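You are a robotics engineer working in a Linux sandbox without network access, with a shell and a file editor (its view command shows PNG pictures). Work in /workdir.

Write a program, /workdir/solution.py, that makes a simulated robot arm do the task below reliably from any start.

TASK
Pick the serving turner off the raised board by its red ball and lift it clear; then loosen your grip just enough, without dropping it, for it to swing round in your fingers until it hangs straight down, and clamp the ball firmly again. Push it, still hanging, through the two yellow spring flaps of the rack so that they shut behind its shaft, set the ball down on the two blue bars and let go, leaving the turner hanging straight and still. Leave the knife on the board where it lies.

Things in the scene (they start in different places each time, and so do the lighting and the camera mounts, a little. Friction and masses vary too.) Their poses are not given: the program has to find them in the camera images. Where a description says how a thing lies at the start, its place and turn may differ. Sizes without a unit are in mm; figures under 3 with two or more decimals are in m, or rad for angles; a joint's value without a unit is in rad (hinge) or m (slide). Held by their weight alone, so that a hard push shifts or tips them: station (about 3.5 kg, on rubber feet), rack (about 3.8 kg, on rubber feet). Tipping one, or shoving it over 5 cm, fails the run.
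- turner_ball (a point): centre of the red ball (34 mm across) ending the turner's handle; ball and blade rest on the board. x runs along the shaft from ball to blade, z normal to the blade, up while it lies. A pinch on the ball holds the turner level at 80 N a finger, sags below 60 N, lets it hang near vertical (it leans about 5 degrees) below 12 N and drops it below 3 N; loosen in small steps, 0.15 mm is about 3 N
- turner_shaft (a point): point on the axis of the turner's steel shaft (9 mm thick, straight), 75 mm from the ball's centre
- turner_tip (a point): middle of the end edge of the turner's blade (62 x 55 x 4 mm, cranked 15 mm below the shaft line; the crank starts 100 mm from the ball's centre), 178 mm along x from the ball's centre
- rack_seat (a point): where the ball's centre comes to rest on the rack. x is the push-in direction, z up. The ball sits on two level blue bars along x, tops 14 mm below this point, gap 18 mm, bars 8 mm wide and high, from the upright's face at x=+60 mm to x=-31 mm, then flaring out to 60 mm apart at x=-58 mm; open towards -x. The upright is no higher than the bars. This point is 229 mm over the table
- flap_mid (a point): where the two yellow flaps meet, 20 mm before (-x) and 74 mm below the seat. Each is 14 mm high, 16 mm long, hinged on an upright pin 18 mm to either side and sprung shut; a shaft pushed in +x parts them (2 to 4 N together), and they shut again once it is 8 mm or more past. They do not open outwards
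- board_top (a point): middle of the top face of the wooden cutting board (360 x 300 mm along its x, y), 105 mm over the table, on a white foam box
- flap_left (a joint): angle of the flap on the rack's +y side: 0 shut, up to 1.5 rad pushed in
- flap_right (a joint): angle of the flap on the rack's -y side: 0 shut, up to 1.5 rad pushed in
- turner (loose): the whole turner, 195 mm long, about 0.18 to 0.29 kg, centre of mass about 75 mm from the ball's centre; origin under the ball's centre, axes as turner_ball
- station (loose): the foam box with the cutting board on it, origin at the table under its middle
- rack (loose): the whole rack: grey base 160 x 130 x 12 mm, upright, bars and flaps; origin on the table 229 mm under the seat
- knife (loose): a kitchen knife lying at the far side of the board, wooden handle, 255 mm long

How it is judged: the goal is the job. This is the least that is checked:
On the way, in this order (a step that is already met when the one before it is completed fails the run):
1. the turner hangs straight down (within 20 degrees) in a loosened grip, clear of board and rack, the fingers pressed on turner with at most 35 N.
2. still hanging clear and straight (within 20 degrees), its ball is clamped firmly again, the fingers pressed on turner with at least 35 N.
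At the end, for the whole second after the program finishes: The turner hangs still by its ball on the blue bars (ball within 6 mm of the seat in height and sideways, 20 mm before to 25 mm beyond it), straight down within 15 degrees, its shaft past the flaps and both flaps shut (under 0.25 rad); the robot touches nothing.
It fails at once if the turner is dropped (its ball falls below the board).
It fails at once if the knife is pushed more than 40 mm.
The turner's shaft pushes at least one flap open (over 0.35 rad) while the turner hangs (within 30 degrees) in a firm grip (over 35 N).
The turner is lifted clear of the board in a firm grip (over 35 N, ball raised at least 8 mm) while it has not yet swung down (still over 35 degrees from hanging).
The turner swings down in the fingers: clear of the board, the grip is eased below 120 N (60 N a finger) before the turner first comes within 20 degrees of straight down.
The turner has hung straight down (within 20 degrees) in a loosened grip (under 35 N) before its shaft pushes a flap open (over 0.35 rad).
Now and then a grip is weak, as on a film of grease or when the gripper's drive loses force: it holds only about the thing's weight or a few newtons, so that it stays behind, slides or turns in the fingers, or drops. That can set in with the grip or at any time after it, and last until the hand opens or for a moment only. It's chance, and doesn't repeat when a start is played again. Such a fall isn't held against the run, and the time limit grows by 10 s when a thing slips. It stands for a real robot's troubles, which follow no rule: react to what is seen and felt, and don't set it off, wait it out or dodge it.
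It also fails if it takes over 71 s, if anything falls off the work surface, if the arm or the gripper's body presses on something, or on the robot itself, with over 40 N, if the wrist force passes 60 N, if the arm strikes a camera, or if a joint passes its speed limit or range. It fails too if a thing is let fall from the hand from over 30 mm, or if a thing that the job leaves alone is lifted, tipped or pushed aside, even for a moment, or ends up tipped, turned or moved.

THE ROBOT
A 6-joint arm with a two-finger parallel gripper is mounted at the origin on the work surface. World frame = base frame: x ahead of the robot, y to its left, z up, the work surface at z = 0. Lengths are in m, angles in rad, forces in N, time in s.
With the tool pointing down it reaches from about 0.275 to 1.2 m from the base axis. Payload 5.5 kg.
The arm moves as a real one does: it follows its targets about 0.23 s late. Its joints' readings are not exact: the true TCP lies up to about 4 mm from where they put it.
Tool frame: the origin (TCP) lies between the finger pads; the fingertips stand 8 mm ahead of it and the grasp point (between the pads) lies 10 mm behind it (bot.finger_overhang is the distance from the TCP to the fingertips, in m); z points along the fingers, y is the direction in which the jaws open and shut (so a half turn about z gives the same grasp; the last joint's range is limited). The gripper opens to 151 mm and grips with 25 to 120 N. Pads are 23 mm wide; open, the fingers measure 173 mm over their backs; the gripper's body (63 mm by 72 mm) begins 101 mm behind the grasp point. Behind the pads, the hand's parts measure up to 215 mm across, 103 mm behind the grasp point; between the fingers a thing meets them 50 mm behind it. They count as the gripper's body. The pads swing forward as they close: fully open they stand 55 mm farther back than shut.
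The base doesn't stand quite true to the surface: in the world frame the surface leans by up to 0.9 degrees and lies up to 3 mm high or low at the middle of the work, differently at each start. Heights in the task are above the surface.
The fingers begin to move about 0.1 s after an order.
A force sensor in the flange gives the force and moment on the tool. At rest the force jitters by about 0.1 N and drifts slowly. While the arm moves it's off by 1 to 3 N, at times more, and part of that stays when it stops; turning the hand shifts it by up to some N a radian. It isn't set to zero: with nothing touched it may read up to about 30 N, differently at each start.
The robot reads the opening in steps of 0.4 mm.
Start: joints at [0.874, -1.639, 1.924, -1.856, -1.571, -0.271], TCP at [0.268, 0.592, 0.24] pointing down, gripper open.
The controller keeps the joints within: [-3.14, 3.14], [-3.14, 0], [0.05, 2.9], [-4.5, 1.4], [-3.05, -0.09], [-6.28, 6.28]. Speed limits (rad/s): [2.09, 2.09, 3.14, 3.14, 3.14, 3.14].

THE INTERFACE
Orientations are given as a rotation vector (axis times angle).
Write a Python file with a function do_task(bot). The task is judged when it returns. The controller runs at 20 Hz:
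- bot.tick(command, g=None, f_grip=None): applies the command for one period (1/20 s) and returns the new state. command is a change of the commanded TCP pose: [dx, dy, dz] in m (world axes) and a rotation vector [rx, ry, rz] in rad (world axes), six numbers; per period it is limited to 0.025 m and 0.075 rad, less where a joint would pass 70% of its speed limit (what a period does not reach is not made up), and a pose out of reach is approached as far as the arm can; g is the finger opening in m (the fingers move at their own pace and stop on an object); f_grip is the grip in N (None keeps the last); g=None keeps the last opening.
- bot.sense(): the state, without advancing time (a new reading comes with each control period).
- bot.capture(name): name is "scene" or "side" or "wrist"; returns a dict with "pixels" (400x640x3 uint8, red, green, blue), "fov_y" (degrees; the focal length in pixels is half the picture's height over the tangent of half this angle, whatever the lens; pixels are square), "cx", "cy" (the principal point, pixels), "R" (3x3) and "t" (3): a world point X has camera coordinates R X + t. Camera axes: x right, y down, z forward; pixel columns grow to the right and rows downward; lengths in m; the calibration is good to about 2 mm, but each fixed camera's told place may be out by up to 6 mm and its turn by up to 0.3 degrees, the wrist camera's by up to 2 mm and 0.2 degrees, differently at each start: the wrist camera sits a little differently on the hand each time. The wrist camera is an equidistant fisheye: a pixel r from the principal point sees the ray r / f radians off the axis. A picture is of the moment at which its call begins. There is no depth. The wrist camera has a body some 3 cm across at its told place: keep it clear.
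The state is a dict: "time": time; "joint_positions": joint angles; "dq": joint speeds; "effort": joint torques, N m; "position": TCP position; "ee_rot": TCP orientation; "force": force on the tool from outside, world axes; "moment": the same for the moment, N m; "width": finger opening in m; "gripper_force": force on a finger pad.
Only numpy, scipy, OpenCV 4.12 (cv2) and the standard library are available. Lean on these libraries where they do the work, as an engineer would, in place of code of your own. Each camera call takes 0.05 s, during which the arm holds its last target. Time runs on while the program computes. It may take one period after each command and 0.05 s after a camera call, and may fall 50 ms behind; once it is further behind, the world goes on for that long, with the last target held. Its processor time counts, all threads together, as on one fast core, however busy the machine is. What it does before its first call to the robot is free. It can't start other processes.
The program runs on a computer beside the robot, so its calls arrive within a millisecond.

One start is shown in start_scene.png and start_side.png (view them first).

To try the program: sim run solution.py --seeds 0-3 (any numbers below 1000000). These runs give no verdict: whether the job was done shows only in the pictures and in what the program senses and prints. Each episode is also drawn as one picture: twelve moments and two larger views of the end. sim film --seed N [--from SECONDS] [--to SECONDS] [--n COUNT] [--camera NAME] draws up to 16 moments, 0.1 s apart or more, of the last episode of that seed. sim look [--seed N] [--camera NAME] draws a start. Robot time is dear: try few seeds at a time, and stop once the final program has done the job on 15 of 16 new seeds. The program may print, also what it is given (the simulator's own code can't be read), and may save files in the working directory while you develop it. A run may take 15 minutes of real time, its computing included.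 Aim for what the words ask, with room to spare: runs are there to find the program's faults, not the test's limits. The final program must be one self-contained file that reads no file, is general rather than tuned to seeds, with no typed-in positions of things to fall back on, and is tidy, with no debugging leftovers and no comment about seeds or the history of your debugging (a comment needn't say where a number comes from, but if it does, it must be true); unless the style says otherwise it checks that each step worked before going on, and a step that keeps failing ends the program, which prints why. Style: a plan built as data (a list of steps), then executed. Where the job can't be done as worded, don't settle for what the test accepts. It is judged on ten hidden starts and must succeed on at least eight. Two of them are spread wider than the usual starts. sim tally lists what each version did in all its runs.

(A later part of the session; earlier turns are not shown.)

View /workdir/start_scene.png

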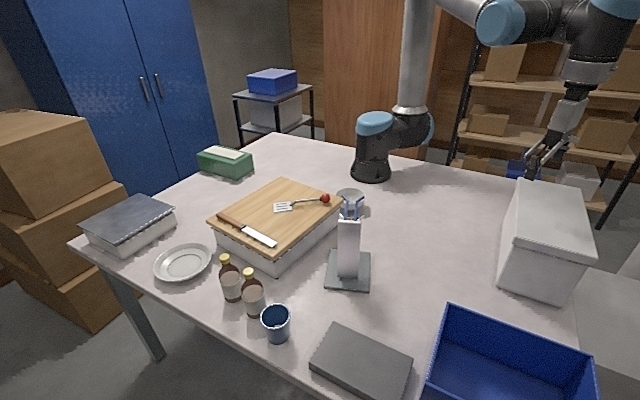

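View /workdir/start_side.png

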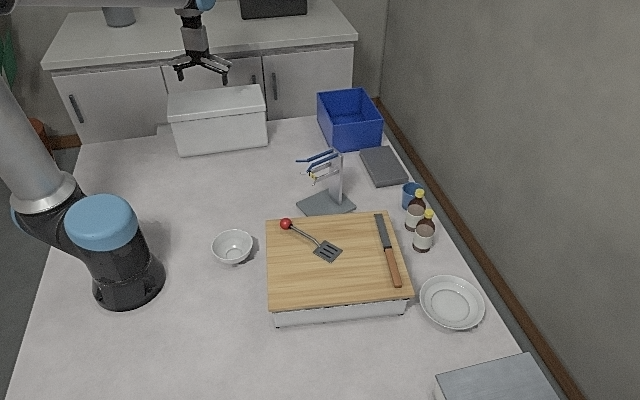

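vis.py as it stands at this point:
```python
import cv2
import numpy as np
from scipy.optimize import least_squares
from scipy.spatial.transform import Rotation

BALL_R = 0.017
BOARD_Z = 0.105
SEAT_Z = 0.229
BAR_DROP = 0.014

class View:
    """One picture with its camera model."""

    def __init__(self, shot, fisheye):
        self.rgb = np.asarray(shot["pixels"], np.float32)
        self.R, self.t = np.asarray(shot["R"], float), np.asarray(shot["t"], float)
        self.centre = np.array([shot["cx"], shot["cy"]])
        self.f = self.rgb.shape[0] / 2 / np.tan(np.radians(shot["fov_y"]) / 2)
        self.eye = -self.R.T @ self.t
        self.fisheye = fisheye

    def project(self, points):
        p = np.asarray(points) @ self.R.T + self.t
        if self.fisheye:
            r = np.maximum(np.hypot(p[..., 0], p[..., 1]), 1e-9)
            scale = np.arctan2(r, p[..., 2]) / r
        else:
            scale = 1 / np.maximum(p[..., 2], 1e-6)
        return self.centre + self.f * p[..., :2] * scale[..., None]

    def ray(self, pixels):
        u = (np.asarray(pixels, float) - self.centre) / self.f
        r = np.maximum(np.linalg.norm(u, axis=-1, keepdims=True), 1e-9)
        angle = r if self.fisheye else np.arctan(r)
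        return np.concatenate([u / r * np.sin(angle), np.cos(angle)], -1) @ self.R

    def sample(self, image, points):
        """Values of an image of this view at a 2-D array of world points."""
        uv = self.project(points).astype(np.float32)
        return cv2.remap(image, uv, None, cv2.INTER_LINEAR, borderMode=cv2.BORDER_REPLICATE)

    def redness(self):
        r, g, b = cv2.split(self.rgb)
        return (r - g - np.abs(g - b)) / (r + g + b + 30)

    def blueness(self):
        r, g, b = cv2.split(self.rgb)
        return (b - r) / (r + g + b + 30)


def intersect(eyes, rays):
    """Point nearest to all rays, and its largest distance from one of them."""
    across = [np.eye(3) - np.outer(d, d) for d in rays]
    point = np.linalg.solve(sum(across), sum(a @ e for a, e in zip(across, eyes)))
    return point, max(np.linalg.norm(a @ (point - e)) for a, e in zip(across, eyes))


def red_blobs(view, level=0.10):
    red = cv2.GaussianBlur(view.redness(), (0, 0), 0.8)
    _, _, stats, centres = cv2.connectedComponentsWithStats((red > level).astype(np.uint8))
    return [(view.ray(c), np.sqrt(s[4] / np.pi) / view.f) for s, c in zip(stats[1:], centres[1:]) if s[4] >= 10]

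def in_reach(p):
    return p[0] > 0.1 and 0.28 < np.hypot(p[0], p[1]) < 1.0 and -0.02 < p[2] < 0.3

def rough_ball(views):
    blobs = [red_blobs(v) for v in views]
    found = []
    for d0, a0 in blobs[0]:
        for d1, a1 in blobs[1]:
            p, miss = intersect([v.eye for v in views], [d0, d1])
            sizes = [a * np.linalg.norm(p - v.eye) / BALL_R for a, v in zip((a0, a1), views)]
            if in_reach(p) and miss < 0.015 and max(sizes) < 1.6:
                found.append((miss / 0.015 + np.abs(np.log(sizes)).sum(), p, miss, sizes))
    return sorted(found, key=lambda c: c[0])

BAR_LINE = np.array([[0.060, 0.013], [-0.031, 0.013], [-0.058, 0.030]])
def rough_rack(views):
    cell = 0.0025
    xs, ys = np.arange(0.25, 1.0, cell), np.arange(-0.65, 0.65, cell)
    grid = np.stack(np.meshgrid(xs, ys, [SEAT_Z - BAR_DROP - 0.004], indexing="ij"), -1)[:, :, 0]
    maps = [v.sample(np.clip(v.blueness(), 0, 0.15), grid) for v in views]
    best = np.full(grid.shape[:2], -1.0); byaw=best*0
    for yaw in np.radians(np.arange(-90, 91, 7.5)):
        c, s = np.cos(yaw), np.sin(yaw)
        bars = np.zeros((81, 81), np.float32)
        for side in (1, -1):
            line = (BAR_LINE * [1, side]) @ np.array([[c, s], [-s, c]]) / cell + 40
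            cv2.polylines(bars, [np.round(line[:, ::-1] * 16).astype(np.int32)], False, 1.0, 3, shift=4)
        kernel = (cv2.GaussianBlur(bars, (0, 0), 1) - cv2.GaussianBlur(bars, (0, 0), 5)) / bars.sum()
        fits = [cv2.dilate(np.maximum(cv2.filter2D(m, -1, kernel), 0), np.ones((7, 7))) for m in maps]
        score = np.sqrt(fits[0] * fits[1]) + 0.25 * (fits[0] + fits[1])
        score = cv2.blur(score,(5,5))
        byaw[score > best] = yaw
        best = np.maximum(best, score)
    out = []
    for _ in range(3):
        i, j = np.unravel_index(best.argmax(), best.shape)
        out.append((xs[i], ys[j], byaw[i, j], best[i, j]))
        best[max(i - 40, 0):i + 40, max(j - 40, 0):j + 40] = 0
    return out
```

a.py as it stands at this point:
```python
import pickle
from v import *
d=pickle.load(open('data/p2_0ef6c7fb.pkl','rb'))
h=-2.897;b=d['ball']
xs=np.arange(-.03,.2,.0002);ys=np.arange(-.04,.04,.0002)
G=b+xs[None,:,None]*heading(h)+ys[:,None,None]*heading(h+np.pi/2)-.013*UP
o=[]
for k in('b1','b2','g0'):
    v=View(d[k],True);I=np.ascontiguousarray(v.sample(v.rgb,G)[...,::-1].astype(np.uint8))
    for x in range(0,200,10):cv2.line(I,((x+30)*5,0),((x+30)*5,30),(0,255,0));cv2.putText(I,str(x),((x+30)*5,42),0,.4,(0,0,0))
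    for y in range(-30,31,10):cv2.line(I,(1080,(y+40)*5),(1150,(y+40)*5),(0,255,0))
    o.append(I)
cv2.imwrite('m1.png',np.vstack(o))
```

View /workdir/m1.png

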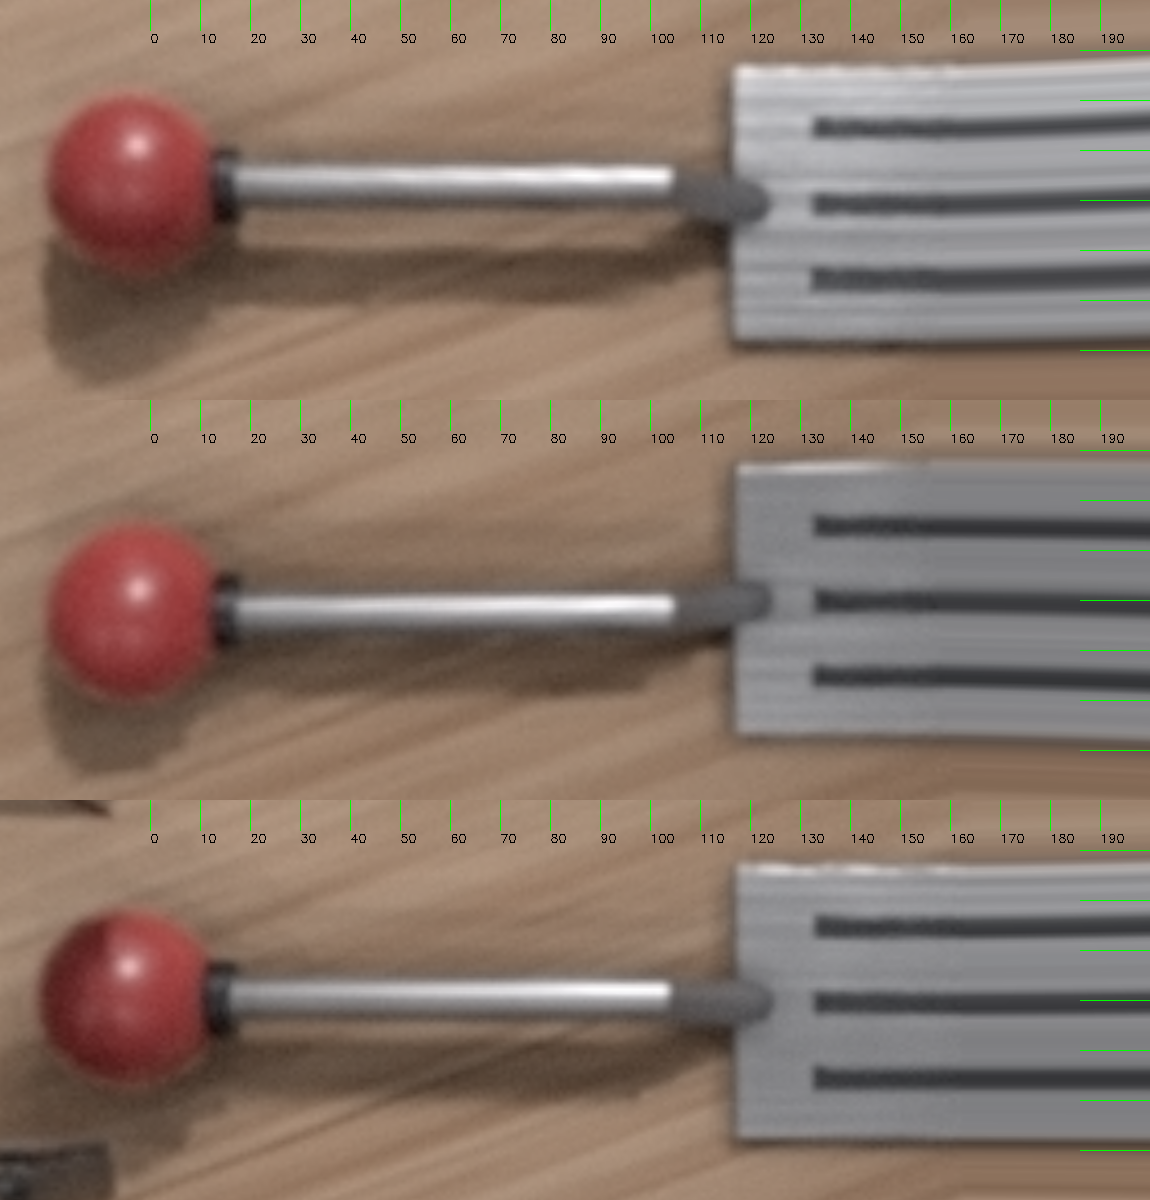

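```bash
cd /workdir; cat > solution.py <<'E'
"""Pick the turner by its ball, let it swing down in the fingers and hang it on the rack.

The fixed cameras tell roughly where things are, the wrist camera measures them, and the
pad force and the wrist sensor steer the contacts. The job is the list PLAN at the end.
Lengths are in m, angles in rad, forces in N. The hand points down and its x axis (the
camera's side) gives its heading. "Lean" is the shaft's angle from straight down, positive
with the blade towards the heading.
"""
from collections import Counter, namedtuple

import cv2
import numpy as np
from scipy.optimize import least_squares
from scipy.spatial.transform import Rotation

DT = 0.05
UP = np.array([0.0, 0.0, 1.0])

# The things.
BALL_R = 0.017
TIP = np.array([0.178, 0.0, -0.015])    # end of the blade, from the ball's centre
REST_LEAN = np.radians(5)               # lean of the freely hanging turner
BOARD_Z = 0.105
SEAT_Z = 0.229
BAR_Z = -0.018                          # the bars' centre lines, from the seat
BAR_LINE = np.array([[0.060, 0.013], [-0.031, 0.013], [-0.058, 0.030]])

# The grip.
OPEN, AJAR, SHUT = 0.151, 0.052, 0.020  # finger openings
FIRM, LOOSE = 120.0, 8.0                # force on a finger
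PAD_STIFFNESS = 20000.0                 # N per m of opening
GRIP_DEPTH = 0.004                      # ball's centre behind the TCP: the tips clear board and bars

# The path.
LOOK_Z = 0.29                           # the empty hand clears everything
CARRY_Z = 0.43                          # the hanging blade clears the rack
SWING_RISE = 0.21                       # the swinging blade clears board and knife
ENTRY_X, HANG_X = -0.115, 0.005         # ball before the rack and on it, from the seat
PUSH_RISE = 0.008                       # ball over the seat while it is pushed in
MIN_RADIUS = 0.29

MAX_FAILURES = 3


class StepFailed(Exception):
    """A step's check did not hold."""


def require(condition, why):
    if not condition:
        raise StepFailed(why)


def heading(yaw):
    return np.stack([np.cos(yaw), np.sin(yaw), np.zeros_like(yaw)], -1)


def wrap(angle):
    return (angle + np.pi) % (2 * np.pi) - np.pi


def combinations(*axes):
    return np.stack(np.meshgrid(*axes, indexing="ij"), -1).reshape(-1, len(axes))


def degrees(low, high, step):
    return np.radians(np.arange(low, high + step / 2, step))


# ---------------------------------------------------------------------------- vision

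class View:
    """One picture with its camera model."""

    def __init__(self, shot, fisheye):
        self.rgb = np.asarray(shot["pixels"], np.float32)
        self.R, self.t = np.asarray(shot["R"], float), np.asarray(shot["t"], float)
        self.centre = np.array([shot["cx"], shot["cy"]])
        self.f = self.rgb.shape[0] / 2 / np.tan(np.radians(shot["fov_y"]) / 2)
        self.eye = -self.R.T @ self.t
        self.fisheye = fisheye
        r, g, b = cv2.split(cv2.GaussianBlur(self.rgb, (0, 0), 0.7))
        light = r + g + b + 30
        self.red = (r - g - np.abs(g - b)) / light
        self.blue = (b - r) / light
        self.tone = cv2.merge([np.log(light), 6 * self.blue])

    def project(self, points):
        p = np.asarray(points) @ self.R.T + self.t
        if self.fisheye:
            r = np.maximum(np.hypot(p[..., 0], p[..., 1]), 1e-9)
            scale = np.arctan2(r, p[..., 2]) / r
        else:
            scale = 1 / np.maximum(p[..., 2], 1e-3)
        return self.centre + self.f * p[..., :2] * scale[..., None]

    def ray(self, pixels):
        u = (np.asarray(pixels, float) - self.centre) / self.f
        r = np.maximum(np.linalg.norm(u, axis=-1, keepdims=True), 1e-9)
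        angle = r if self.fisheye else np.arctan(r)
        return np.concatenate([u / r * np.sin(angle), np.cos(angle)], -1) @ self.R

    def at_height(self, rays, z):
        return self.eye + rays * ((z - self.eye[2]) / rays[..., 2])[..., None]

    def ball_size(self, ball):
        """Radius in pixels of the ball if it were at this place."""
        return self.f * BALL_R / np.linalg.norm(ball - self.eye)


def sample(image, pixels):
    """Interpolated values of an image at a 2-D array of pixel positions."""
    return cv2.remap(image, pixels.astype(np.float32), None, cv2.INTER_LINEAR,
                     borderMode=cv2.BORDER_REPLICATE)


def intersect(views, rays):
    """The point nearest to one ray from each view, and how far it misses them."""
    across = [np.eye(3) - np.outer(d, d) for d in rays]
    point = np.linalg.lstsq(sum(across), sum(a @ v.eye for a, v in zip(across, views)), rcond=None)[0]
    return point, max(np.linalg.norm(a @ (point - v.eye)) for a, v in zip(across, views))


def red_blobs(view):
    """Centre and radius, in pixels, of each compact red patch."""
    blobs = []
    for level in (0.06, 0.11, 0.18):
        _, _, stats, centres = cv2.connectedComponentsWithStats((view.red > level).astype(np.uint8))
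        for (_, _, w, h, area), centre in zip(stats[1:], centres[1:]):
            if area >= 15 and area > 0.35 * max(w, h) ** 2:
                blobs.append((centre, np.sqrt(area / np.pi)))
    return blobs


def rough_balls(views):
    """Places where the ball may be, likeliest first."""
    sightings = [(v, v.ray(c), r) for v in views for c, r in red_blobs(v)]
    found = []
    for i, (view, ray, radius) in enumerate(sightings):
        for cost, z in ((2.0, BOARD_Z + BALL_R), (2.3, BALL_R)):
            point = view.at_height(ray, z)
            found.append((cost + abs(np.log(radius / view.ball_size(point))), point))
        for other, other_ray, other_radius in sightings[:i]:
            if other is not view:
                point, miss = intersect((view, other), (ray, other_ray))
                sizes = [radius / view.ball_size(point), other_radius / other.ball_size(point)]
                if miss < 0.012:
                    found.append((miss / 0.012 + np.abs(np.log(sizes)).sum(), point))
    places = []
    for cost, p in sorted(found, key=lambda item: item[0]):
        reachable = p[0] > 0.1 and 0.27 < np.hypot(p[0], p[1]) < 1.0 and -0.02 < p[2] < 0.26
        if reachable and cost < 2.8 and all(np.linalg.norm(p - q) > 0.04 for q in places):
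            places.append(p)
    return places


def ball_ray(view, guess, within=0.05, pinched=False):
    """Direction of the ball's centre from its outline, or None if it is not near the guess."""
    size, expected = view.ball_size(guess), view.project(guess)
    near = [(abs(np.log(r / size)) + 0.2 * np.linalg.norm(c - expected) / size, c) for c, r in red_blobs(view)
            if 0.6 < r / size < 1.4 and np.linalg.norm(c - expected) < size * within / BALL_R]
    if not near:
        return None
    ray, angle = view.ray(min(near, key=lambda item: item[0])[1]), size / view.f
    spokes = heading(degrees(0, 354, 6))[:, :2]
    if pinched:                                         # the fingers hide the ball's flanks
        spokes = spokes[(spokes[:, 1] < -0.4) | (spokes[:, 1] > 0.85)]
    for span in (0.35, 0.2, 0.2):
        radii = np.linspace(1 - span, 1 + span, 41)
        sideways = spokes @ view.R[:2]
        sideways = sideways - np.outer(sideways @ ray, ray)
        sideways /= np.linalg.norm(sideways, axis=1, keepdims=True)
        colours = sample(view.rgb, view.project(view.eye + ray + sideways[:, None] * (angle * radii)[:, None]))
        inner, outer = colours[:, :6].mean(1, keepdims=True), colours[:, -6:].mean(1, keepdims=True)
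        step = inner - outer
        share = np.clip(((colours - outer) * step).sum(-1) / ((step ** 2).sum(-1) + 1), 0, 1)
        reach = radii[0] + 2 * span * (share > 0.5).mean(1)
        outline = ray + sideways * (angle * reach)[:, None]
        outline /= np.linalg.norm(outline, axis=1, keepdims=True)
        fit = least_squares(lambda n: (outline @ n - 1) / angle * view.f, ray / np.cos(angle),
                            jac=lambda n: outline / angle * view.f, loss="cauchy", f_scale=0.5)
        length = np.linalg.norm(fit.x)
        ray, angle = fit.x / length, np.arccos(min(1 / length, 0.9999))
    return ray if np.median(np.abs(fit.fun)) < 1 and 0.7 < angle * view.f / size < 1.4 else None


def rough_racks(views):
    """Poses (x, y, z, yaw) at which both fixed cameras show the two blue bars, best first."""
    cell = 0.0025
    xs, ys = np.arange(0.25, 1.0, cell), np.arange(-0.65, 0.65, cell)
    grid = combinations(xs, ys, [SEAT_Z + BAR_Z]).reshape(len(xs), len(ys), 3)
    maps = [sample(np.clip(v.blue, 0, 0.15), v.project(grid)) for v in views]
    yaws, scores = degrees(-90, 90, 7.5), []
    for yaw in yaws:
        c, s = np.cos(yaw), np.sin(yaw)
        bars = np.zeros((81, 81), np.float32)
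        for side in (1, -1):
            line = (BAR_LINE * [1, side]) @ np.array([[c, s], [-s, c]]) / cell + 40
            cv2.polylines(bars, [np.round(line[:, ::-1] * 16).astype(np.int32)], False, 1.0, 3, shift=4)
        kernel = (cv2.GaussianBlur(bars, (0, 0), 1) - cv2.GaussianBlur(bars, (0, 0), 5)) / bars.sum()
        a, b = (cv2.dilate(np.maximum(cv2.filter2D(m, -1, kernel), 0), np.ones((7, 7))) for m in maps)
        scores.append(cv2.blur(np.sqrt(a * b) + 0.25 * (a + b), (5, 5)))
    scores, poses = np.array(scores), []
    for _ in range(MAX_FAILURES):
        k, i, j = np.unravel_index(scores.argmax(), scores.shape)
        if scores[k, i, j] > 0.008:
            poses.append(np.array([xs[i], ys[j], SEAT_Z, yaws[k]]))
        scores[:, max(i - 30, 0):i + 30, max(j - 30, 0):j + 30] = 0
    return poses


def bar_stations(pose):
    """Points along the bars' centre lines and the level normals there."""
    points, normals = [], []
    for side in (1, -1):
        root, bend, end = np.c_[BAR_LINE * [1, side], np.full(3, BAR_Z)]
        for a, b, shares in ((root, bend, np.linspace(0.1, 0.9, 14)), (bend, end, np.linspace(0.25, 0.85, 7))):
            points.append(a + np.outer(shares, b - a))
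            normals.append(np.tile(np.cross(UP, b - a) / np.linalg.norm(b - a), (len(shares), 1)))
    turn = Rotation.from_euler("z", pose[3])
    return turn.apply(np.vstack(points)) + pose[:3], turn.apply(np.vstack(normals))


def fit_rack(views, guess):
    """The seat's pose (x, y, z, yaw) from two wrist pictures, or None if the bars do not fit."""
    steps = np.arange(-0.03, 0.031, 0.003)
    shifts = combinations(steps, steps, [-0.01, 0.0, 0.01])
    trials = []
    for yaw in guess[3] + degrees(-21, 21, 3):
        points = bar_stations([*guess[:3], yaw])[0][::2] + shifts[:, None]
        blue = sum(np.clip(sample(v.blue, v.project(points)), 0, 0.15).mean(1) for v in views)
        trials.append((blue.max(), np.r_[guess[:3] + shifts[blue.argmax()], yaw]))
    pose = max(trials, key=lambda trial: trial[0])[1]

    def misses(trial, seen):
        points, normals = bar_stations(trial)
        return np.concatenate([((view.at_height(rays, points[:, 2]) - points) * normals).sum(1)[found]
                               for view, rays, found in seen])

    across = np.linspace(-0.010, 0.010, 41)
    for _ in range(4):
        points, normals = bar_stations(pose)
        seen = []
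        for view in views:
            blue = sample(view.blue, view.project(points[:, None] + normals[:, None] * across[:, None]))
            blue -= np.maximum(blue[:, :1], blue[:, -1:])
            peak = blue.max(1, keepdims=True)
            weight = np.clip(blue / (peak + 1e-6) - 0.25, 0, 0.4) + 1e-9
            middles = points + normals * (weight @ across / weight.sum(1))[:, None]
            seen.append((view, middles - view.eye, peak[:, 0] > 0.04))
        if min(found.mean() for _, _, found in seen) < 0.4:
            return None
        fit = least_squares(misses, pose, args=(seen,), loss="soft_l1", f_scale=0.0004, x_scale=0.01)
        pose = fit.x
    return pose if np.abs(fit.fun).mean() < 0.001 and abs(pose[2] - SEAT_Z) < 0.025 else None


def turner_edges():
    """Short straight edges of shaft, blade and slots in the turner's frame: points and normals."""
    face, edges = -0.013, []
    for s in (1, -1):
        edges += [((x, s * 0.0045, 0), (x + 0.02, s * 0.0045, 0), (0, 1, 0)) for x in (0.028, 0.052, 0.076)]
        edges += [((0.122, s * 0.0275, face), (0.172, s * 0.0275, face), (0, 1, 0))]
        edges += [((x, s * 0.008, face), (x, s * 0.024, face), (1, 0, 0)) for x in (0.117, TIP[0])]
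        edges += [((0.137, y + s * 0.0022, face), (0.165, y + s * 0.0022, face), (0, 1, 0))
                  for y in (-0.015, 0, 0.015)]
    return (np.array([np.linspace(a, b, 4) for a, b, _ in edges]),
            np.array([[n] for _, _, n in edges], float))


EDGE_POINTS, EDGE_NORMALS = turner_edges()


def match_turner(views, ball, turns):
    """Index and score (0 to 1) of the turn about the ball that puts the turner's edges on picture edges."""
    matrices = turns.as_matrix()
    points = (EDGE_POINTS.reshape(-1, 3) @ matrices.transpose(0, 2, 1)) + ball
    normals = np.repeat(EDGE_NORMALS[:, 0] @ matrices.transpose(0, 2, 1), 4, axis=1)
    score = 0
    for view in views:
        pixels = view.project(points)
        across = view.project(points + 0.001 * normals) - pixels
        across *= 1.5 / (np.linalg.norm(across, axis=-1, keepdims=True) + 1e-9)
        jump = sample(view.tone, pixels + across) - sample(view.tone, pixels - across)
        strength = np.tanh(np.linalg.norm(jump.reshape(len(matrices), -1, 4, 2).mean(2), axis=-1) / 0.2)
        visible = ((pixels > 2) & (pixels < np.array(view.rgb.shape[1::-1]) - 3)).all(-1)
        visible &= np.linalg.norm(pixels - view.project(ball), axis=-1) > view.ball_size(ball) + 2
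        score = score + np.where(visible.reshape(len(matrices), -1, 4).all(2), strength, 0.3).mean(1) / len(views)
    return score.argmax(), score.max()


def lying_turner(views, ball, near=None):
    """Heading of the lying turner and its roll about the shaft (0 with the blade flat, face up)."""
    if near is None:
        poses = combinations(degrees(-180, 179, 1), [0.0], [0.0])
    else:
        rolled = combinations(near + degrees(-6, 6, 1), degrees(0, 6, 3), degrees(90, 270, 10))
        poses = np.vstack([combinations(near + degrees(-8, 8, 0.25), [0.0], [0.0]), rolled])
    best, score = match_turner(views, ball, Rotation.from_euler("ZYX", poses))
    require(score > 0.42, "the turner's shaft is not to be seen")
    return poses[best, 0], poses[best, 2]


# ---------------------------------------------------------------------------- motion

class Arm:
    """Keeps track of the commanded pose and moves it smoothly."""

    def __init__(self, bot):
        self.bot = bot
        self.state = bot.sense()
        self.pos = np.array(self.state["position"])
        self.rot = Rotation.from_rotvec(self.state["ee_rot"])
        x_axis = self.rot.apply([1, 0, 0])
        self.yaw, self.tilt = np.arctan2(x_axis[1], x_axis[0]), 0.0
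        self.opening = OPEN
        self.least_grip = 0.0       # a pad force below this means that the grip has given way
        self.weak_ticks = 0

    @property
    def grip(self):
        return self.state["gripper_force"]

    def tick(self, pos=None, yaw=None, tilt=None):
        pos = self.pos if pos is None else np.array(pos)
        self.yaw = self.yaw if yaw is None else yaw
        self.tilt = self.tilt if tilt is None else tilt
        rot = Rotation.from_euler("ZYX", [self.yaw, -self.tilt, np.pi])
        command = np.r_[pos - self.pos, (rot * self.rot.inv()).as_rotvec()]
        self.state = self.bot.tick(command, g=self.opening, f_grip=FIRM)
        self.pos, self.rot = pos, rot
        self.weak_ticks = self.weak_ticks + 1 if self.grip < self.least_grip else 0
        require(self.weak_ticks < 3, "the grip gave way")

    def wait(self, seconds):
        for _ in range(round(seconds / DT)):
            self.tick()

    def load(self, ticks=3):
        """Mean wrist force and moment (six numbers) while the arm holds still."""
        readings = []
        for _ in range(ticks):
            self.tick()
            readings.append(np.r_[self.state["force"], self.state["moment"]])
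        return np.mean(readings, 0)

    def path(self, pos, yaw=None, tilt=0.0, speed=0.4, around=False):
        """Poses along a straight line or, if around, along an arc about the base."""
        start = np.r_[self.pos, self.yaw, self.tilt]
        end = np.r_[pos, self.yaw if yaw is None else yaw, tilt]
        length, turn, tip = np.linalg.norm(end[:3] - start[:3]), *np.abs(end - start)[3:]
        sweep = 0.0
        if around:
            for p in (start, end):
                p[:2] = np.hypot(p[0], p[1]), np.arctan2(p[1], p[0])
            end[0] = max(end[0], MIN_RADIUS)
            sweep = abs(end[1] - start[1])
        seconds = max(1.5 * length / speed, np.sqrt(5 * length), 1.5 * turn / 1.35, 1.5 * sweep, np.sqrt(2 * tip), DT)
        for u in np.linspace(0, 1, int(np.ceil(seconds / DT)) + 1)[1:]:
            p = start + (end - start) * u * u * (3 - 2 * u)
            yield (p[0] * heading(p[1]) + p[2] * UP if around else p[:3]), p[3], p[4]

    def move(self, pos, yaw=None, limit=None, **how):
        """Follows a path; with a limit, backs off and fails when the wrist force changes by more."""
        start, free = self.pos, np.array(self.state["force"])
        for pose in self.path(pos, yaw, **how):
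            self.tick(*pose)
            if limit and np.linalg.norm(self.state["force"] - free) > limit:
                back = start - self.pos
                self.move(self.state["position"] + 0.005 * back / np.linalg.norm(back))
                raise StepFailed("something is in the way")

    def settle(self):
        """Waits for the arm to arrive and takes over its pose if it has fallen short."""
        for k in range(20):
            self.tick()
            if k >= 3 and np.abs(self.state["dq"]).max() < 0.008:
                break
        rot = Rotation.from_rotvec(self.state["ee_rot"])
        if np.linalg.norm(self.state["position"] - self.pos) > 0.003 or (rot * self.rot.inv()).magnitude() > 0.02:
            self.pos, self.rot = np.array(self.state["position"]), rot
            x_axis = rot.apply([1, 0, 0])
            self.yaw += wrap(np.arctan2(x_axis[1], x_axis[0]) - self.yaw)

    def rise(self, z):
        if self.pos[2] < z:
            self.move([*self.pos[:2], z])

    def look(self, name="wrist"):
        return View(self.bot.capture(name), fisheye=name == "wrist")

    def look_from(self, pos, yaw):
        self.move(pos, yaw, around=True)
        self.settle()
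        return self.look()

    def look_both_sides(self, pos, yaw, offset):
        """Two wrist pictures, from either side of a place, the nearer side first."""
        side = offset * heading(yaw + np.pi / 2)
        side *= 1 if side @ (self.pos - pos) > 0 else -1
        return [self.look_from(pos + side, yaw), self.look_from(pos - side, yaw)]

    def let_go(self, opening):
        self.least_grip, self.opening = 0.0, opening

    def clamp(self):
        """Closes smoothly to the full force; tells whether the ball is held firmly."""
        self.least_grip = 0.0
        for self.opening in np.linspace(min(self.state["width"], 2 * BALL_R + 0.002), SHUT, 8):
            self.tick()
        self.wait(0.2)
        firm = self.grip > 0.7 * FIRM and self.state["width"] < 2 * BALL_R
        self.least_grip = 0.5 * FIRM if firm else 0.0
        return firm

    def ease(self, force):
        """Opens in ever smaller steps until the pad force is down to this; tells whether it is."""
        self.least_grip = min(self.least_grip, 0.1 * force)
        self.opening = max(self.opening, self.state["width"] - 0.0005)
        for _ in range(120):
            if abs(self.grip - force) < 0.7:
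                return True
            largest = 0.0005 if self.grip > 70 else 0.00015
            self.opening += np.clip(0.15 * (self.grip - force) / PAD_STIFFNESS, -0.0001, largest)
            self.tick()
        return False


# ---------------------------------------------------------------------------- the job

Held = namedtuple("Held", "offset lean")    # ball from the TCP in tool axes; lean against the hand


class Job:
    """What is known so far, and the steps. A step may return the step to go on with."""

    def __init__(self, bot):
        self.arm = Arm(bot)
        self.rack_guesses, self.ball_guesses = [], []
        self.seat = self.rack_yaw = None
        self.ball = self.turner_yaw = None
        self.roll = 0.0
        self.home = None            # ball and heading of the turner as first found on the board
        self.held = None
        self.past_flaps = False

    def in_rack_frame(self, point):
        return Rotation.from_euler("z", -self.rack_yaw).apply(point - self.seat)

    def over_rack(self, x, rise):
        """TCP position that puts the held ball on the rack's centre line."""
        ball = self.seat + x * heading(self.rack_yaw) + rise * UP
        return ball - Rotation.from_euler("ZYX", [self.rack_yaw, 0, np.pi]).apply(self.held.offset)

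    def on_bars(self, point):
        x, y, z = self.in_rack_frame(point)
        return -0.06 < x < 0.06 and abs(y) < 0.02 and abs(z) < 0.02

    def rest_lean(self):
        return REST_LEAN * np.cos(self.roll)

    def look_in_hand(self):
        """Where the ball sits in the fingers and how the turner leans, or None if it is not there."""
        view, state = self.arm.look(), self.arm.state
        tcp, hand = np.array(state["position"]), Rotation.from_rotvec(state["ee_rot"])
        ray = ball_ray(view, tcp + hand.apply([0, 0, -GRIP_DEPTH]), within=0.015, pinched=True)
        if ray is None:
            return None
        eye, ray = hand.inv().apply([view.eye - tcp, ray])
        offset = eye + ray * (-GRIP_DEPTH - eye[2]) / ray[2]
        poses = combinations(degrees(-10, 95, 0.5) - np.pi / 2, degrees(-3, 3, 1.5), [self.roll])
        turns = hand * Rotation.from_euler("x", np.pi) * Rotation.from_euler("YZX", poses * [-1, 1, 1])
        best, score = match_turner([view], tcp + hand.apply(offset), turns)
        return Held(offset, poses[best, 0] + np.pi / 2 if score > 0.42 else np.nan)

    def check_in_hand(self):
        held = self.look_in_hand()
        require(held is not None, "the ball is not in the fingers")
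        require(np.isfinite(held.lean), "the blade is not to be seen")
        self.held = held
        return held.lean

    def survey(self):
        views = [self.arm.look("scene"), self.arm.look("side")]
        self.rack_guesses, self.ball_guesses = rough_racks(views), rough_balls(views)
        require(self.rack_guesses, "the fixed cameras do not show the rack")

    def measure_rack(self):
        require(self.rack_guesses, "no other place looks like the rack")
        guess = self.rack_guesses.pop(0)
        above = np.r_[guess[:2], LOOK_Z] - 0.07 * heading(guess[3])
        pose = fit_rack(self.arm.look_both_sides(above, guess[3], 0.07), guess)
        require(pose is not None, "the bars are not where the fixed cameras put them")
        self.seat, self.rack_yaw = pose[:3], pose[3]

    def find_turner(self):
        arm = self.arm
        arm.rise(LOOK_Z - 0.005)
        arm.let_go(OPEN)
        if not self.ball_guesses:
            arm.wait(0.7)
            self.ball_guesses = rough_balls([arm.look(name) for name in ("scene", "side", "wrist")])
        require(self.ball_guesses, "no camera shows the ball")
        ball = self.ball_guesses.pop(0)
        yaw = self.rack_yaw
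        if not self.on_bars(ball):
            view = arm.look_from(np.r_[ball[:2], LOOK_Z] - 0.04 * heading(arm.yaw), arm.yaw)
            ray = ball_ray(view, ball)
            require(ray is not None, "the ball is not where it seemed to be")
            ball = view.at_height(ray, ball[2])
            yaw += wrap(lying_turner([view], ball)[0] - yaw)
        above = np.r_[ball[:2], max(ball[2] + 0.07, 0.2)]
        views = arm.look_both_sides(above, yaw, 0.06)
        rays = [ball_ray(view, ball) for view in views]
        require(all(ray is not None for ray in rays), "the ball is hidden")
        self.ball, miss = intersect(views, rays)
        require(miss < 0.002, "the two pictures of the ball disagree")
        self.ball_guesses = []
        if self.on_bars(self.ball):
            return Job.take_from_rack
        self.turner_yaw, self.roll = lying_turner(views, self.ball, near=yaw)
        self.home = self.home or (self.ball, self.turner_yaw)

    def pinch(self, yaw):
        arm, target = self.arm, self.ball - GRIP_DEPTH * UP
        arm.move([*target[:2], arm.pos[2]], yaw)
        arm.let_go(AJAR)
        arm.wait(0.3)
        arm.move(target + 0.035 * UP, yaw, speed=0.15, limit=12)
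        arm.settle()
        arm.move(target, yaw, speed=0.06, limit=8)
        arm.settle()
        arm.tick(arm.pos + 0.001 * UP)      # the pads swing forward as they squeeze
        require(arm.clamp(), "the fingers did not close firmly on the ball")

    def grasp(self):
        self.pinch(self.turner_yaw)

    def lift_off(self):
        arm = self.arm
        arm.move(arm.pos + 0.05 * UP, speed=0.12)
        arm.settle()
        require(self.check_in_hand() > np.radians(80), "the turner sags in the firm grip")

    def lift_clear(self):
        arm = self.arm
        ball, yaw = self.home
        spot = ball + 0.05 * heading(yaw) + SWING_RISE * UP
        if np.linalg.norm(self.ball - ball) > 0.03:
            arm.rise(spot[2])
            arm.move(spot, yaw, around=True)
        arm.move(spot, speed=0.25)
        arm.settle()
        require(self.check_in_hand() > np.radians(60), "the turner has turned in the firm grip")

    def swing_down(self):
        require(self.arm.ease(LOOSE), "the grip does not ease")
        self.arm.wait(0.3)
        require(self.check_in_hand() < np.radians(40), "the turner does not swing down")

    def hang_straight(self):
        """Friction stops the swing early. While the hand tips the turner stays put, so it comes back straight."""
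        arm = self.arm
        for _ in range(4):
            error = self.held.lean - self.rest_lean()
            if abs(error) < np.radians(1.5):
                break
            arm.move(arm.pos, tilt=np.clip(arm.tilt + error, -0.6, 0.6))
            arm.settle()
            self.check_in_hand()
        arm.move(arm.pos)
        arm.settle()
        require(arm.ease(LOOSE), "the grip is not loose")
        require(abs(self.check_in_hand() - self.rest_lean()) < np.radians(5), "the turner does not hang straight")

    def clamp_again(self):
        require(self.arm.clamp(), "the fingers did not clamp the ball again")
        require(abs(self.check_in_hand() - self.rest_lean()) < np.radians(6), "the turner turned as it was clamped")

    def carry(self):
        arm, entry = self.arm, self.over_rack(ENTRY_X, PUSH_RISE)
        arm.rise(CARRY_Z)
        arm.move([*entry[:2], CARRY_Z], self.rack_yaw, around=True)
        arm.settle()
        require(abs(self.check_in_hand() - self.rest_lean()) < np.radians(8), "the turner turned on the way")
        arm.move(self.over_rack(ENTRY_X, PUSH_RISE), self.rack_yaw, speed=0.2, limit=10)
        arm.settle()

    def push_through(self):
        """The flaps are felt as a moment on the wrist that comes and, once they have shut, is gone."""
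        arm, across = self.arm, heading(self.rack_yaw + np.pi / 2)
        free = arm.load()
        if self.in_rack_frame(arm.pos)[0] < -0.06:
            arm.move(self.over_rack(-0.055, PUSH_RISE), speed=0.12, limit=10)
        peak = 0.0
        for pose in arm.path(self.over_rack(HANG_X + 0.005, PUSH_RISE), speed=0.05):
            arm.tick(*pose)
            peak = max(peak, abs((arm.state["moment"] - free[3:]) @ across))
            require(np.linalg.norm(arm.state["force"] - free[:3]) < 12, "the shaft is caught")
        arm.settle()
        left = abs((arm.load() - free)[3:] @ across)
        require(self.past_flaps or peak > 0.25, "the flaps were not felt")
        require(left < 0.15, "the flaps have not shut behind the shaft")
        self.past_flaps = True

    def set_down(self):
        arm = self.arm
        arm.least_grip = 0.0                # a ball that slips here lands where it belongs
        free = arm.load()[2]
        arm.move(self.over_rack(HANG_X, 0.004))
        lowest = self.over_rack(HANG_X, -0.008)[2]
        while arm.state["force"][2] - free < 1.5 and arm.grip > 0.5:
            require(arm.pos[2] > lowest, "the bars were not felt")
            arm.tick(arm.pos - 0.0002 * UP)
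        arm.settle()

    def release(self):
        arm = self.arm
        arm.least_grip = 0.0
        if arm.grip > LOOSE:
            arm.ease(LOOSE)
        for _ in range(30):                 # the last of the grip damps any swing
            if arm.grip < 0.2:
                break
            arm.opening += 0.00005
            arm.tick()
        arm.let_go(AJAR)
        arm.wait(0.4)
        require(arm.state["width"] > AJAR - 0.003, "the fingers did not open")
        arm.move(arm.pos + 0.06 * UP, speed=0.12)
        arm.settle()

    def confirm(self):
        """The ball rolls while the turner swings, so it is watched until it rests."""
        places = []
        for _ in range(40):
            view = self.arm.look()
            ray = ball_ray(view, self.seat, within=0.04)
            require(ray is not None, "the ball is not on the bars")
            places.append(self.in_rack_frame(view.at_height(ray, self.seat[2])))
            if len(places) >= 7 and np.ptp(places[-7:], axis=0).max() < 0.0003:
                break
            self.arm.wait(0.1)
        x, y, _ = places[-1]
        require(-0.012 < x < 0.022 and abs(y) < 0.005, "the ball is off its seat")

    def take_from_rack(self):
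        """Takes hold of a turner that has come to hang on the bars short of its seat."""
        x = self.in_rack_frame(self.ball)[0]
        self.past_flaps = x > -0.015
        self.pinch(self.rack_yaw)
        self.held = Held(np.array([0, 0, -GRIP_DEPTH]), self.rest_lean())
        self.arm.move(self.over_rack(x, PUSH_RISE), speed=0.05)
        self.arm.settle()
        return Job.push_through

    def recover(self):
        """After a slip or a snag: lays the turner down if it is still held, so as to grip it afresh."""
        arm = self.arm
        arm.least_grip = 0.0
        arm.move(arm.pos)
        arm.settle()
        held = self.look_in_hand()
        in_rack = self.on_bars(arm.pos)
        if held and in_rack and self.past_flaps:
            return Job.release
        if held and arm.pos[2] < self.ball[2] + 0.06 and np.linalg.norm((arm.pos - self.ball)[:2]) < 0.02:
            arm.move([*arm.pos[:2], max(self.ball[2] - GRIP_DEPTH + 0.002, min(arm.pos[2], arm.pos[2] - 0.05))], speed=0.1)
            arm.settle()
        elif held and arm.grip > 0.5:
            arm.clamp()
            arm.least_grip = 0.5
            if in_rack:
                arm.move(self.over_rack(ENTRY_X, PUSH_RISE), speed=0.1, limit=12)
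            self.lay_down()
        arm.let_go(max(AJAR, arm.state["width"]))
        arm.wait(0.4)
        self.past_flaps = False
        return Job.find_turner

    def lay_down(self):
        """Stands the blade's end on the board and lowers the ball about it to where it was found."""
        arm = self.arm
        ball, yaw = self.home
        reach, pivot = np.linalg.norm(TIP), ball + TIP[0] * heading(yaw) - BALL_R * UP
        if np.linalg.norm((arm.pos - ball)[:2]) > 0.07:
            arm.rise(CARRY_Z)
            arm.move([*pivot[:2], CARRY_Z], yaw, around=True)
        arm.settle()
        held = self.look_in_hand()
        require(held is not None, "the ball is not in the fingers")
        first = np.nan_to_num(held.lean - self.rest_lean())
        last = np.arccos((BALL_R + 0.004) / reach)

        def on_arc(angle):
            return pivot + reach * (np.cos(angle) * UP - np.sin(angle) * heading(yaw)) - GRIP_DEPTH * UP

        arm.move([*on_arc(min(first, last))[:2], arm.pos[2]], yaw)
        arm.move(on_arc(min(first, last)) + 0.01 * UP, speed=0.2, limit=10)
        arm.settle()
        free = arm.load()[:3]
        arm.move(arm.pos - 0.01 * UP, speed=0.03)
        for u in np.linspace(0, 1, 50):
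            arm.tick(on_arc(min(first, last) + max(last - first, 0) * u * u * (3 - 2 * u)))
            if np.linalg.norm(arm.state["force"] - free) > 5 and arm.grip > 3 * LOOSE:
                arm.ease(2 * LOOSE)         # the grip holds again and resists the turn
        arm.settle()


Step = namedtuple("Step", "name action on_failure")

PLAN = [
    Step("survey the table", Job.survey, Job.survey),
    Step("measure the rack", Job.measure_rack, Job.measure_rack),
    Step("find the turner", Job.find_turner, Job.find_turner),
    Step("grasp the ball", Job.grasp, Job.recover),
    Step("lift off", Job.lift_off, Job.recover),
    Step("lift clear", Job.lift_clear, Job.recover),
    Step("let it swing down", Job.swing_down, Job.recover),
    Step("let it hang straight", Job.hang_straight, Job.recover),
    Step("clamp again", Job.clamp_again, Job.recover),
    Step("carry to the rack", Job.carry, Job.recover),
    Step("push through the flaps", Job.push_through, Job.recover),
    Step("set the ball down", Job.set_down, Job.recover),
    Step("let go", Job.release, Job.release),
    Step("confirm that it hangs", Job.confirm, Job.find_turner),
]

# Steps off the straight path; each returns the step to go on with.
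DETOURS = [
    Step("recover", Job.recover, Job.recover),
    Step("take it from the rack", Job.take_from_rack, Job.recover),
]


def do_task(bot):
    job, failures = Job(bot), Counter()
    steps = {step.action: step for step in PLAN + DETOURS}
    following = {a.action: b.action for a, b in zip(PLAN, PLAN[1:])}
    action = PLAN[0].action
    while action:
        step = steps[action]
        try:
            action = step.action(job) or following.get(action)
        except StepFailed as why:
            failures[step.name] += 1
            print(f"{job.arm.state['time']:.1f} s: '{step.name}' failed: {why}")
            if failures[step.name] >= MAX_FAILURES:
                print(f"Giving up: '{step.name}' failed {MAX_FAILURES} times.")
                return
            action = step.on_failure
    print("The turner hangs on the rack.")
E
cat > a.py <<'E'
import pickle,glob,time
from solution import *
np.set_printoptions(precision=4,suppress=True,linewidth=200)
for f in sorted(glob.glob('data/st_*.pkl')):
    d=pickle.load(open(f,'rb'));V=[View(d[n],False) for n in('scene','side')]
    t=time.process_time();b=rough_balls(V);print(f[8:16],b,round(time.process_time()-t,2),rough_racks(V)[0])
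for f in sorted(glob.glob('data/p1_*.pkl')):
    d=pickle.load(open(f,'rb'));V=[View(d[n],True) for n in('r0','r1')]
    x,y,yaw=d['r'];t=time.process_time();print(fit_rack(V,np.array([x,y,SEAT_Z,yaw])),time.process_time()-t)
    V=[View(d[n],True) for n in('b0','b1')];t=time.process_time()
    b=intersect(V,[ball_ray(v,d['b']) for v in V]);print(b,time.process_time()-t);b=V[0].at_height(ball_ray(V[0],d['b']),d['b'][2]);y=lying_turner(V[:1],b);print(y,lying_turner(V,b,y[0]),time.process_time()-t)
d=pickle.load(open('data/p2_0ef6c7fb.pkl','rb'))
V=[View(d[n],True) for n in('b1','b2')];print(intersect(V,[ball_ray(v,d['ball']) for v in V]))
import solution
mt=solution.match_turner
def m2(*a):
    r=mt(*a);print('score',round(r[1],2),end=' ');return r
solution.match_turner=m2
class A:pass
j=Job.__new__(Job);j.arm=A();j.roll=0
for k in ['g1','g2','l0','l100','l140','l150','l160','l170','h0','h1','e0','e1','e2','e3','e4','e5']:
    j.arm.look=lambda:View(d[k],True);j.arm.state=d[k]['s'];t=time.process_time()
    h=j.look_in_hand();print(k,h.offset*1000,np.degrees(h.lean),round(time.process_time()-t,3))
for k in range(8):
    v=View(d[f'f{k}'],True);print(round(d[f'f{k}']['s']['time'],2),(v.at_height(ball_ray(v,d['rack'][:3]),d['rack'][2])-d['rack'][:3])*1000)
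E
python3 a.py
```

```text
0d3661ef [array([0.4569, 0.1908, 0.128 ]), array([0.3082, 0.1413, 0.017 ]), array([0.4693, 0.3255, 0.017 ])] 0.01 [ 0.615  -0.2975  0.229  -0.2618]
0d65d9d3 [array([ 0.4357, -0.2382,  0.118 ]), array([ 0.2928, -0.3571,  0.017 ]), array([ 0.4464, -0.1707,  0.017 ])] 0.01 [ 0.57    0.1675  0.229  -0.1309]
0da6ef5f [array([ 0.4893, -0.0678,  0.1223]), array([0.5079, 0.0258, 0.017 ]), array([ 0.3559, -0.1583,  0.017 ])] 0.01 [ 0.61    0.2025  0.229  -0.3927]
0e2435a9 [array([0.396 , 0.2401, 0.1307]), array([0.4031, 0.3871, 0.017 ]), array([0.2321, 0.2049, 0.017 ])] 0.01 [ 0.46   -0.15    0.229  -0.1309]
0ef6c7fb [array([0.6323, 0.1078, 0.1281]), array([0.6742, 0.2346, 0.017 ]), array([0.522, 0.05 , 0.017])] 0.01 [ 0.5225 -0.2075  0.229   0.1309]
0f1ed023 [array([0.4306, 0.1588, 0.1182]), array([0.2815, 0.1097, 0.017 ]), array([0.4391, 0.2737, 0.017 ])] 0.01 [0.8175 0.4925 0.229  1.5708]
0f24d0d1 [array([0.3821, 0.4298, 0.1215]), array([0.3853, 0.5881, 0.017 ]), array([0.2429, 0.4251, 0.017 ])] 0.01 [ 0.405  -0.2475  0.229  -0.2618]
0f5d7fd7 [array([ 0.538 , -0.4203,  0.1207]), array([ 0.4177, -0.5782,  0.017 ]), array([ 0.5591, -0.373 ,  0.017 ])] 0.01 [0.4375 0.1375 0.229  0.1309]
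0fbc85df [array([0.5513, 0.0456, 0.1267]), array([ 0.4282, -0.0307,  0.017 ]), array([0.573 , 0.1598, 0.017 ])] 0.01 [ 0.535  -0.215   0.229   0.2618]
0fd0b73a [array([ 0.405 , -0.1033,  0.122 ]), array([ 0.2572, -0.1966,  0.017 ]), array([ 0.4173, -0.0107,  0.017 ])] 0.01 [0.5575 0.3175 0.229  0.2618]
0fdd91ae [array([ 0.4338, -0.2806,  0.1142]), array([ 0.4491, -0.2199,  0.017 ]), array([ 0.3058, -0.3941,  0.017 ])] 0.01 [ 0.58    0.23    0.229  -0.2618]
105f04a7 [array([0.5599, 0.1619, 0.1224]), array([0.5889, 0.2831, 0.017 ]), array([0.4403, 0.1135, 0.017 ])] 0.01 [ 0.5625 -0.2525  0.229  -0.3927]
107cf8ac [array([ 0.3883, -0.1956,  0.1208]), array([ 0.3956, -0.1154,  0.017 ]), array([ 0.2442, -0.3034,  0.017 ])] 0.01 [ 0.5575  0.2925  0.229  -0.3927]
11181e1b [array([ 0.3775, -0.2272,  0.1226]), array([ 0.3825, -0.1541,  0.017 ]), array([ 0.2345, -0.347 ,  0.017 ])] 0.01 [ 0.505   0.1525  0.229  -0.2618]
[ 0.5302 -0.2057  0.2307  0.1829] 0.0630262849999994
(array([0.6406, 0.1151, 0.171 ]), np.float64(7.910411423074179e-05)) 0.016526920000000445
(np.float64(-2.897246558310587), np.float64(0.0)) (np.float64(-2.892883235180601), np.float64(0.0)) 0.055158113000000064
[ 0.5212 -0.231   0.23   -0.1062] 0.07367246899999991
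(array([0.4342, 0.1647, 0.146 ]), np.float64(2.4828868044207704e-05)) 0.01520315400000083
(np.float64(0.8901179185171081), np.float64(0.0)) (np.float64(0.8944812416470939), np.float64(0.0)) 0.05248816700000081
[ 0.5349 -0.2221  0.2295  0.2722] 0.06332423499999962
(array([0.5539, 0.042 , 0.1433]), np.float64(0.00013015197108704022)) 0.014395676000000357
(np.float64(2.356194490192345), np.float64(0.0)) (np.float64(2.360557813322331), np.float64(0.0)) 0.05030122000000059
(array([0.6434, 0.1145, 0.1233]), np.float64(0.00011737155168674473))
score 0.64 g1 [ 0.9019 -0.7765 -4.    ] 53.0 0.031
score 0.65 g2 [ 0.5926  1.5704 -4.    ] 53.0 0.03
score 0.63 l0 [ 1.0017  0.1653 -4.    ] 76.5 0.03
score 0.63 l100 [ 0.7306  0.3857 -4.    ] 76.5 0.028
score 0.69 l140 [ 0.375   0.4769 -4.    ] 77.0 0.03
score 0.96 l150 [ 0.1997  0.4115 -4.    ] 67.0 0.028
score 0.83 l160 [ 0.0022  0.3797 -4.    ] 24.000000000000007 0.029
score 0.8 l170 [-0.0217  0.3458 -4.    ] 22.5 0.028
score 0.66 h0 [-0.0554  0.328  -4.    ] 12.000000000000004 0.026
score 0.68 h1 [ 0.525   0.1657 -4.    ] 14.500000000000002 0.028
score 0.8 e0 [ 0.4769  0.1324 -4.    ] 14.500000000000002 0.028
score 0.8 e1 [ 0.535   0.2371 -4.    ] 15.500000000000004 0.027
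score 0.71 e2 [ 0.6739  0.1436 -4.    ] 13.5 0.029
score 0.64 e3 [ 0.7616  0.0718 -4.    ] 14.500000000000002 0.025
score 0.69 e4 [ 0.7917 -0.2808 -4.    ] 14.999999999999996 0.025
score 0.53 e5 [ 4.1754 -0.2832 -4.    ] -2.4999999999999973 0.028
49.84 [9.083  2.3604 0.    ]
49.99 [10.9943  2.9022 -0.    ]
50.14 [11.4499  3.0455 -0.    ]
50.29 [ 9.7985  2.5282 -0.    ]
50.44 [ 9.1973  2.4609 -0.    ]
50.59 [10.6923  2.6065 -0.    ]
50.74 [11.4052  2.9237 -0.    ]
50.89 [10.0616  2.5611 -0.    ]
```

```bash
cd /workdir; python3 - <<'E'
s=open('solution.py').read()
def rep(a,b):
    global s
    assert s.count(a)==1,a
    s=s.replace(a,b)
rep('''        colours = sample(view.rgb, view.project(view.eye + ray + sideways[:, None] * (angle * radii)[:, None]))
        inner, outer = colours[:, :6].mean(1, keepdims=True), colours[:, -6:].mean(1, keepdims=True)
        step = inner - outer
        share = np.clip(((colours - outer) * step).sum(-1) / ((step ** 2).sum(-1) + 1), 0, 1)
        reach = radii[0] + 2 * span * (share > 0.5).mean(1)
''','''        colours = sample(view.rgb, view.project(view.eye + ray + sideways[:, None] * (angle * radii)[:, None]))
        red = colours @ [1.0, -2.0, 1.0]                # near zero on wood, grey and their shadows
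        half = (red[:, :10].mean(1, keepdims=True) + red[:, -6:].mean(1, keepdims=True)) / 2
        reach = radii[0] + 2 * span * (red > half).mean(1)
''')
rep('''    maps = [sample(np.clip(v.blue, 0, 0.15), v.project(grid)) for v in views]
    yaws, scores = degrees(-90, 90, 7.5), []''','''    maps = [cv2.morphologyEx(sample(np.clip(v.blue, 0, 0.15), v.project(grid)), cv2.MORPH_TOPHAT, np.ones((21, 21)))
            for v in views]
    yaws, scores = degrees(-75, 75, 7.5), []''')
rep('''        strength = np.tanh(np.linalg.norm(jump.reshape(len(matrices), -1, 4, 2).mean(2), axis=-1) / 0.2)
''','')
rep('''        score = score + np.where(visible.reshape(len(matrices), -1, 4).all(2), strength, 0.3).mean(1) / len(views)
''','''        shown = visible.reshape(len(matrices), -1, 4).mean(2)
        jump = (jump * visible[..., None]).reshape(len(matrices), -1, 4, 2).mean(2)
        strength = np.tanh(np.linalg.norm(jump, axis=-1) / (0.25 * shown + 1e-9))
        score = score + (strength * shown).sum(1) / (shown.sum(1) + 1.5) / len(views)
''')
open('solution.py','w').write(s)
E
sed -i 's/print(f\[8:16\],b,/print(f[8:16],b[0],/; s/rough_racks(V)\[0\]/rough_racks(V)/' a.py; python3 a.py
```

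```text
0d3661ef [0.4569 0.1908 0.128 ] 0.01 [array([ 0.615 , -0.2975,  0.229 , -0.2618]), array([ 0.69  , -0.305 ,  0.229 ,  0.1309])]
0d65d9d3 [ 0.4357 -0.2382  0.118 ] 0.01 [array([ 0.57  ,  0.1675,  0.229 , -0.1309]), array([0.645 , 0.17  , 0.229 , 0.2618]), array([0.4925, 0.1625, 0.229 , 0.1309])]
0da6ef5f [ 0.4893 -0.0678  0.1223] 0.01 [array([ 0.61  ,  0.2025,  0.229 , -0.3927]), array([0.685 , 0.1875, 0.229 , 0.    ]), array([ 0.5325,  0.2225,  0.229 , -0.1309])]
0e2435a9 [0.396  0.2401 0.1307] 0.01 [array([ 0.46  , -0.15  ,  0.229 , -0.1309])]
0ef6c7fb [0.6323 0.1078 0.1281] 0.01 [array([ 0.5225, -0.2075,  0.229 ,  0.1309]), array([ 0.5975, -0.2025,  0.229 , -0.1309]), array([ 0.445 , -0.22  ,  0.229 ,  0.1309])]
0f1ed023 [0.4306 0.1588 0.1182] 0.01 [array([ 0.5225, -0.2325,  0.229 , -0.1309])]
0f24d0d1 [0.3821 0.4298 0.1215] 0.01 [array([ 0.405 , -0.2475,  0.229 , -0.2618])]
0f5d7fd7 [ 0.538  -0.4203  0.1207] 0.01 [array([0.4375, 0.1375, 0.229 , 0.1309]), array([0.5125, 0.15  , 0.229 , 0.3927]), array([0.36  , 0.1225, 0.229 , 0.2618])]
0fbc85df [0.5513 0.0456 0.1267] 0.01 [array([ 0.535 , -0.215 ,  0.229 ,  0.2618]), array([ 0.61  , -0.2025,  0.229 ,  0.    ])]
0fd0b73a [ 0.405  -0.1033  0.122 ] 0.01 [array([0.5575, 0.3175, 0.229 , 0.2618]), array([0.6325, 0.345 , 0.229 , 0.6545])]
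0fdd91ae [ 0.4338 -0.2806  0.1142] 0.01 [array([ 0.58  ,  0.23  ,  0.229 , -0.2618]), array([ 0.655 ,  0.1925,  0.229 , -0.7854]), array([ 0.5025,  0.2425,  0.229 , -0.1309])]
105f04a7 [0.5599 0.1619 0.1224] 0.01 [array([ 0.5625, -0.2525,  0.229 , -0.3927]), array([ 0.6375, -0.2775,  0.229 ,  0.    ])]
107cf8ac [ 0.3883 -0.1956  0.1208] 0.01 [array([ 0.5575,  0.2925,  0.229 , -0.3927]), array([0.6325, 0.275 , 0.229 , 0.    ]), array([ 0.48  ,  0.305 ,  0.229 , -0.1309])]
11181e1b [ 0.3775 -0.2272  0.1226] 0.0 [array([ 0.505 ,  0.1525,  0.229 , -0.2618]), array([0.58  , 0.1375, 0.229 , 0.    ])]
[ 0.5302 -0.2057  0.2307  0.1829] 0.06620965499999976
(array([0.6404, 0.1151, 0.1722]), np.float64(1.6080859864079507e-05)) 0.017335436999999843
(np.float64(-2.897246558310587), np.float64(0.0)) (np.float64(-2.892883235180601), np.float64(0.0)) 0.05630505099999983
[ 0.5212 -0.231   0.23   -0.1062] 0.07494370900000025
(array([0.434 , 0.1645, 0.1472]), np.float64(6.188441833125479e-07)) 0.016840827000000225
(np.float64(0.8901179185171081), np.float64(0.0)) (np.float64(0.8901179185171081), np.float64(0.0)) 0.054854351000000356
[ 0.5349 -0.2221  0.2295  0.2722] 0.07020792700000023
(array([0.5541, 0.0426, 0.1494]), np.float64(2.3861263355298643e-05)) 0.014667607999999888
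(np.float64(2.356194490192345), np.float64(0.0)) (np.float64(2.360557813322331), np.float64(0.0)) 0.053140323000000045
(array([0.6429, 0.1145, 0.1242]), np.float64(4.4276009301360606e-05))
score 0.82 g1 [ 0.1985 -0.0255 -4.    ] 89.0 0.031
score 0.71 g2 [ 0.598   1.0762 -4.    ] 87.0 0.031
score 0.74 l0 [ 0.332   1.4717 -4.    ] 90.0 0.033
score 0.77 l100 [ 0.0926  1.637  -4.    ] 89.5 0.035
score 0.75 l140 [-0.0965  1.4549 -4.    ] 85.5 0.031
score 0.73 l150 [ 0.0495  1.2324 -4.    ] 66.5 0.033
score 0.62 l160 [-0.1087  1.2395 -4.    ] 22.999999999999993 0.032
score 0.61 l170 [-0.2082  1.235  -4.    ] 22.5 0.034
score 0.48 h0 [-0.2532  1.2402 -4.    ] 12.000000000000004 0.033
score 0.52 h1 [ 0.3653  1.1208 -4.    ] 13.999999999999995 0.034
score 0.74 e0 [ 0.1746 -0.2496 -4.    ] 14.999999999999996 0.035
score 0.75 e1 [ 0.3287 -0.1523 -4.    ] 15.500000000000004 0.035
score 0.68 e2 [ 0.2937 -0.298  -4.    ] 13.999999999999995 0.032
score 0.64 e3 [ 0.4154 -0.3442 -4.    ] -3.4999999999999987 0.03
score 0.65 e4 [ 0.543  -0.3211 -4.    ] -3.4999999999999987 0.031
score 0.63 e5 [ 4.2011 -0.4497 -4.    ] -7.500000000000004 0.031
49.84 [8.7968 2.7304 0.    ]
49.99 [10.8413  3.0865 -0.    ]
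50.14 [11.4111  3.3495 -0.    ]
50.29 [ 9.487   2.8841 -0.    ]
50.44 [ 8.9039  2.8516 -0.    ]
50.59 [10.6008  2.9545 -0.    ]
50.74 [11.3886  3.2623 -0.    ]
50.89 [ 9.829  2.922 -0.   ]
```

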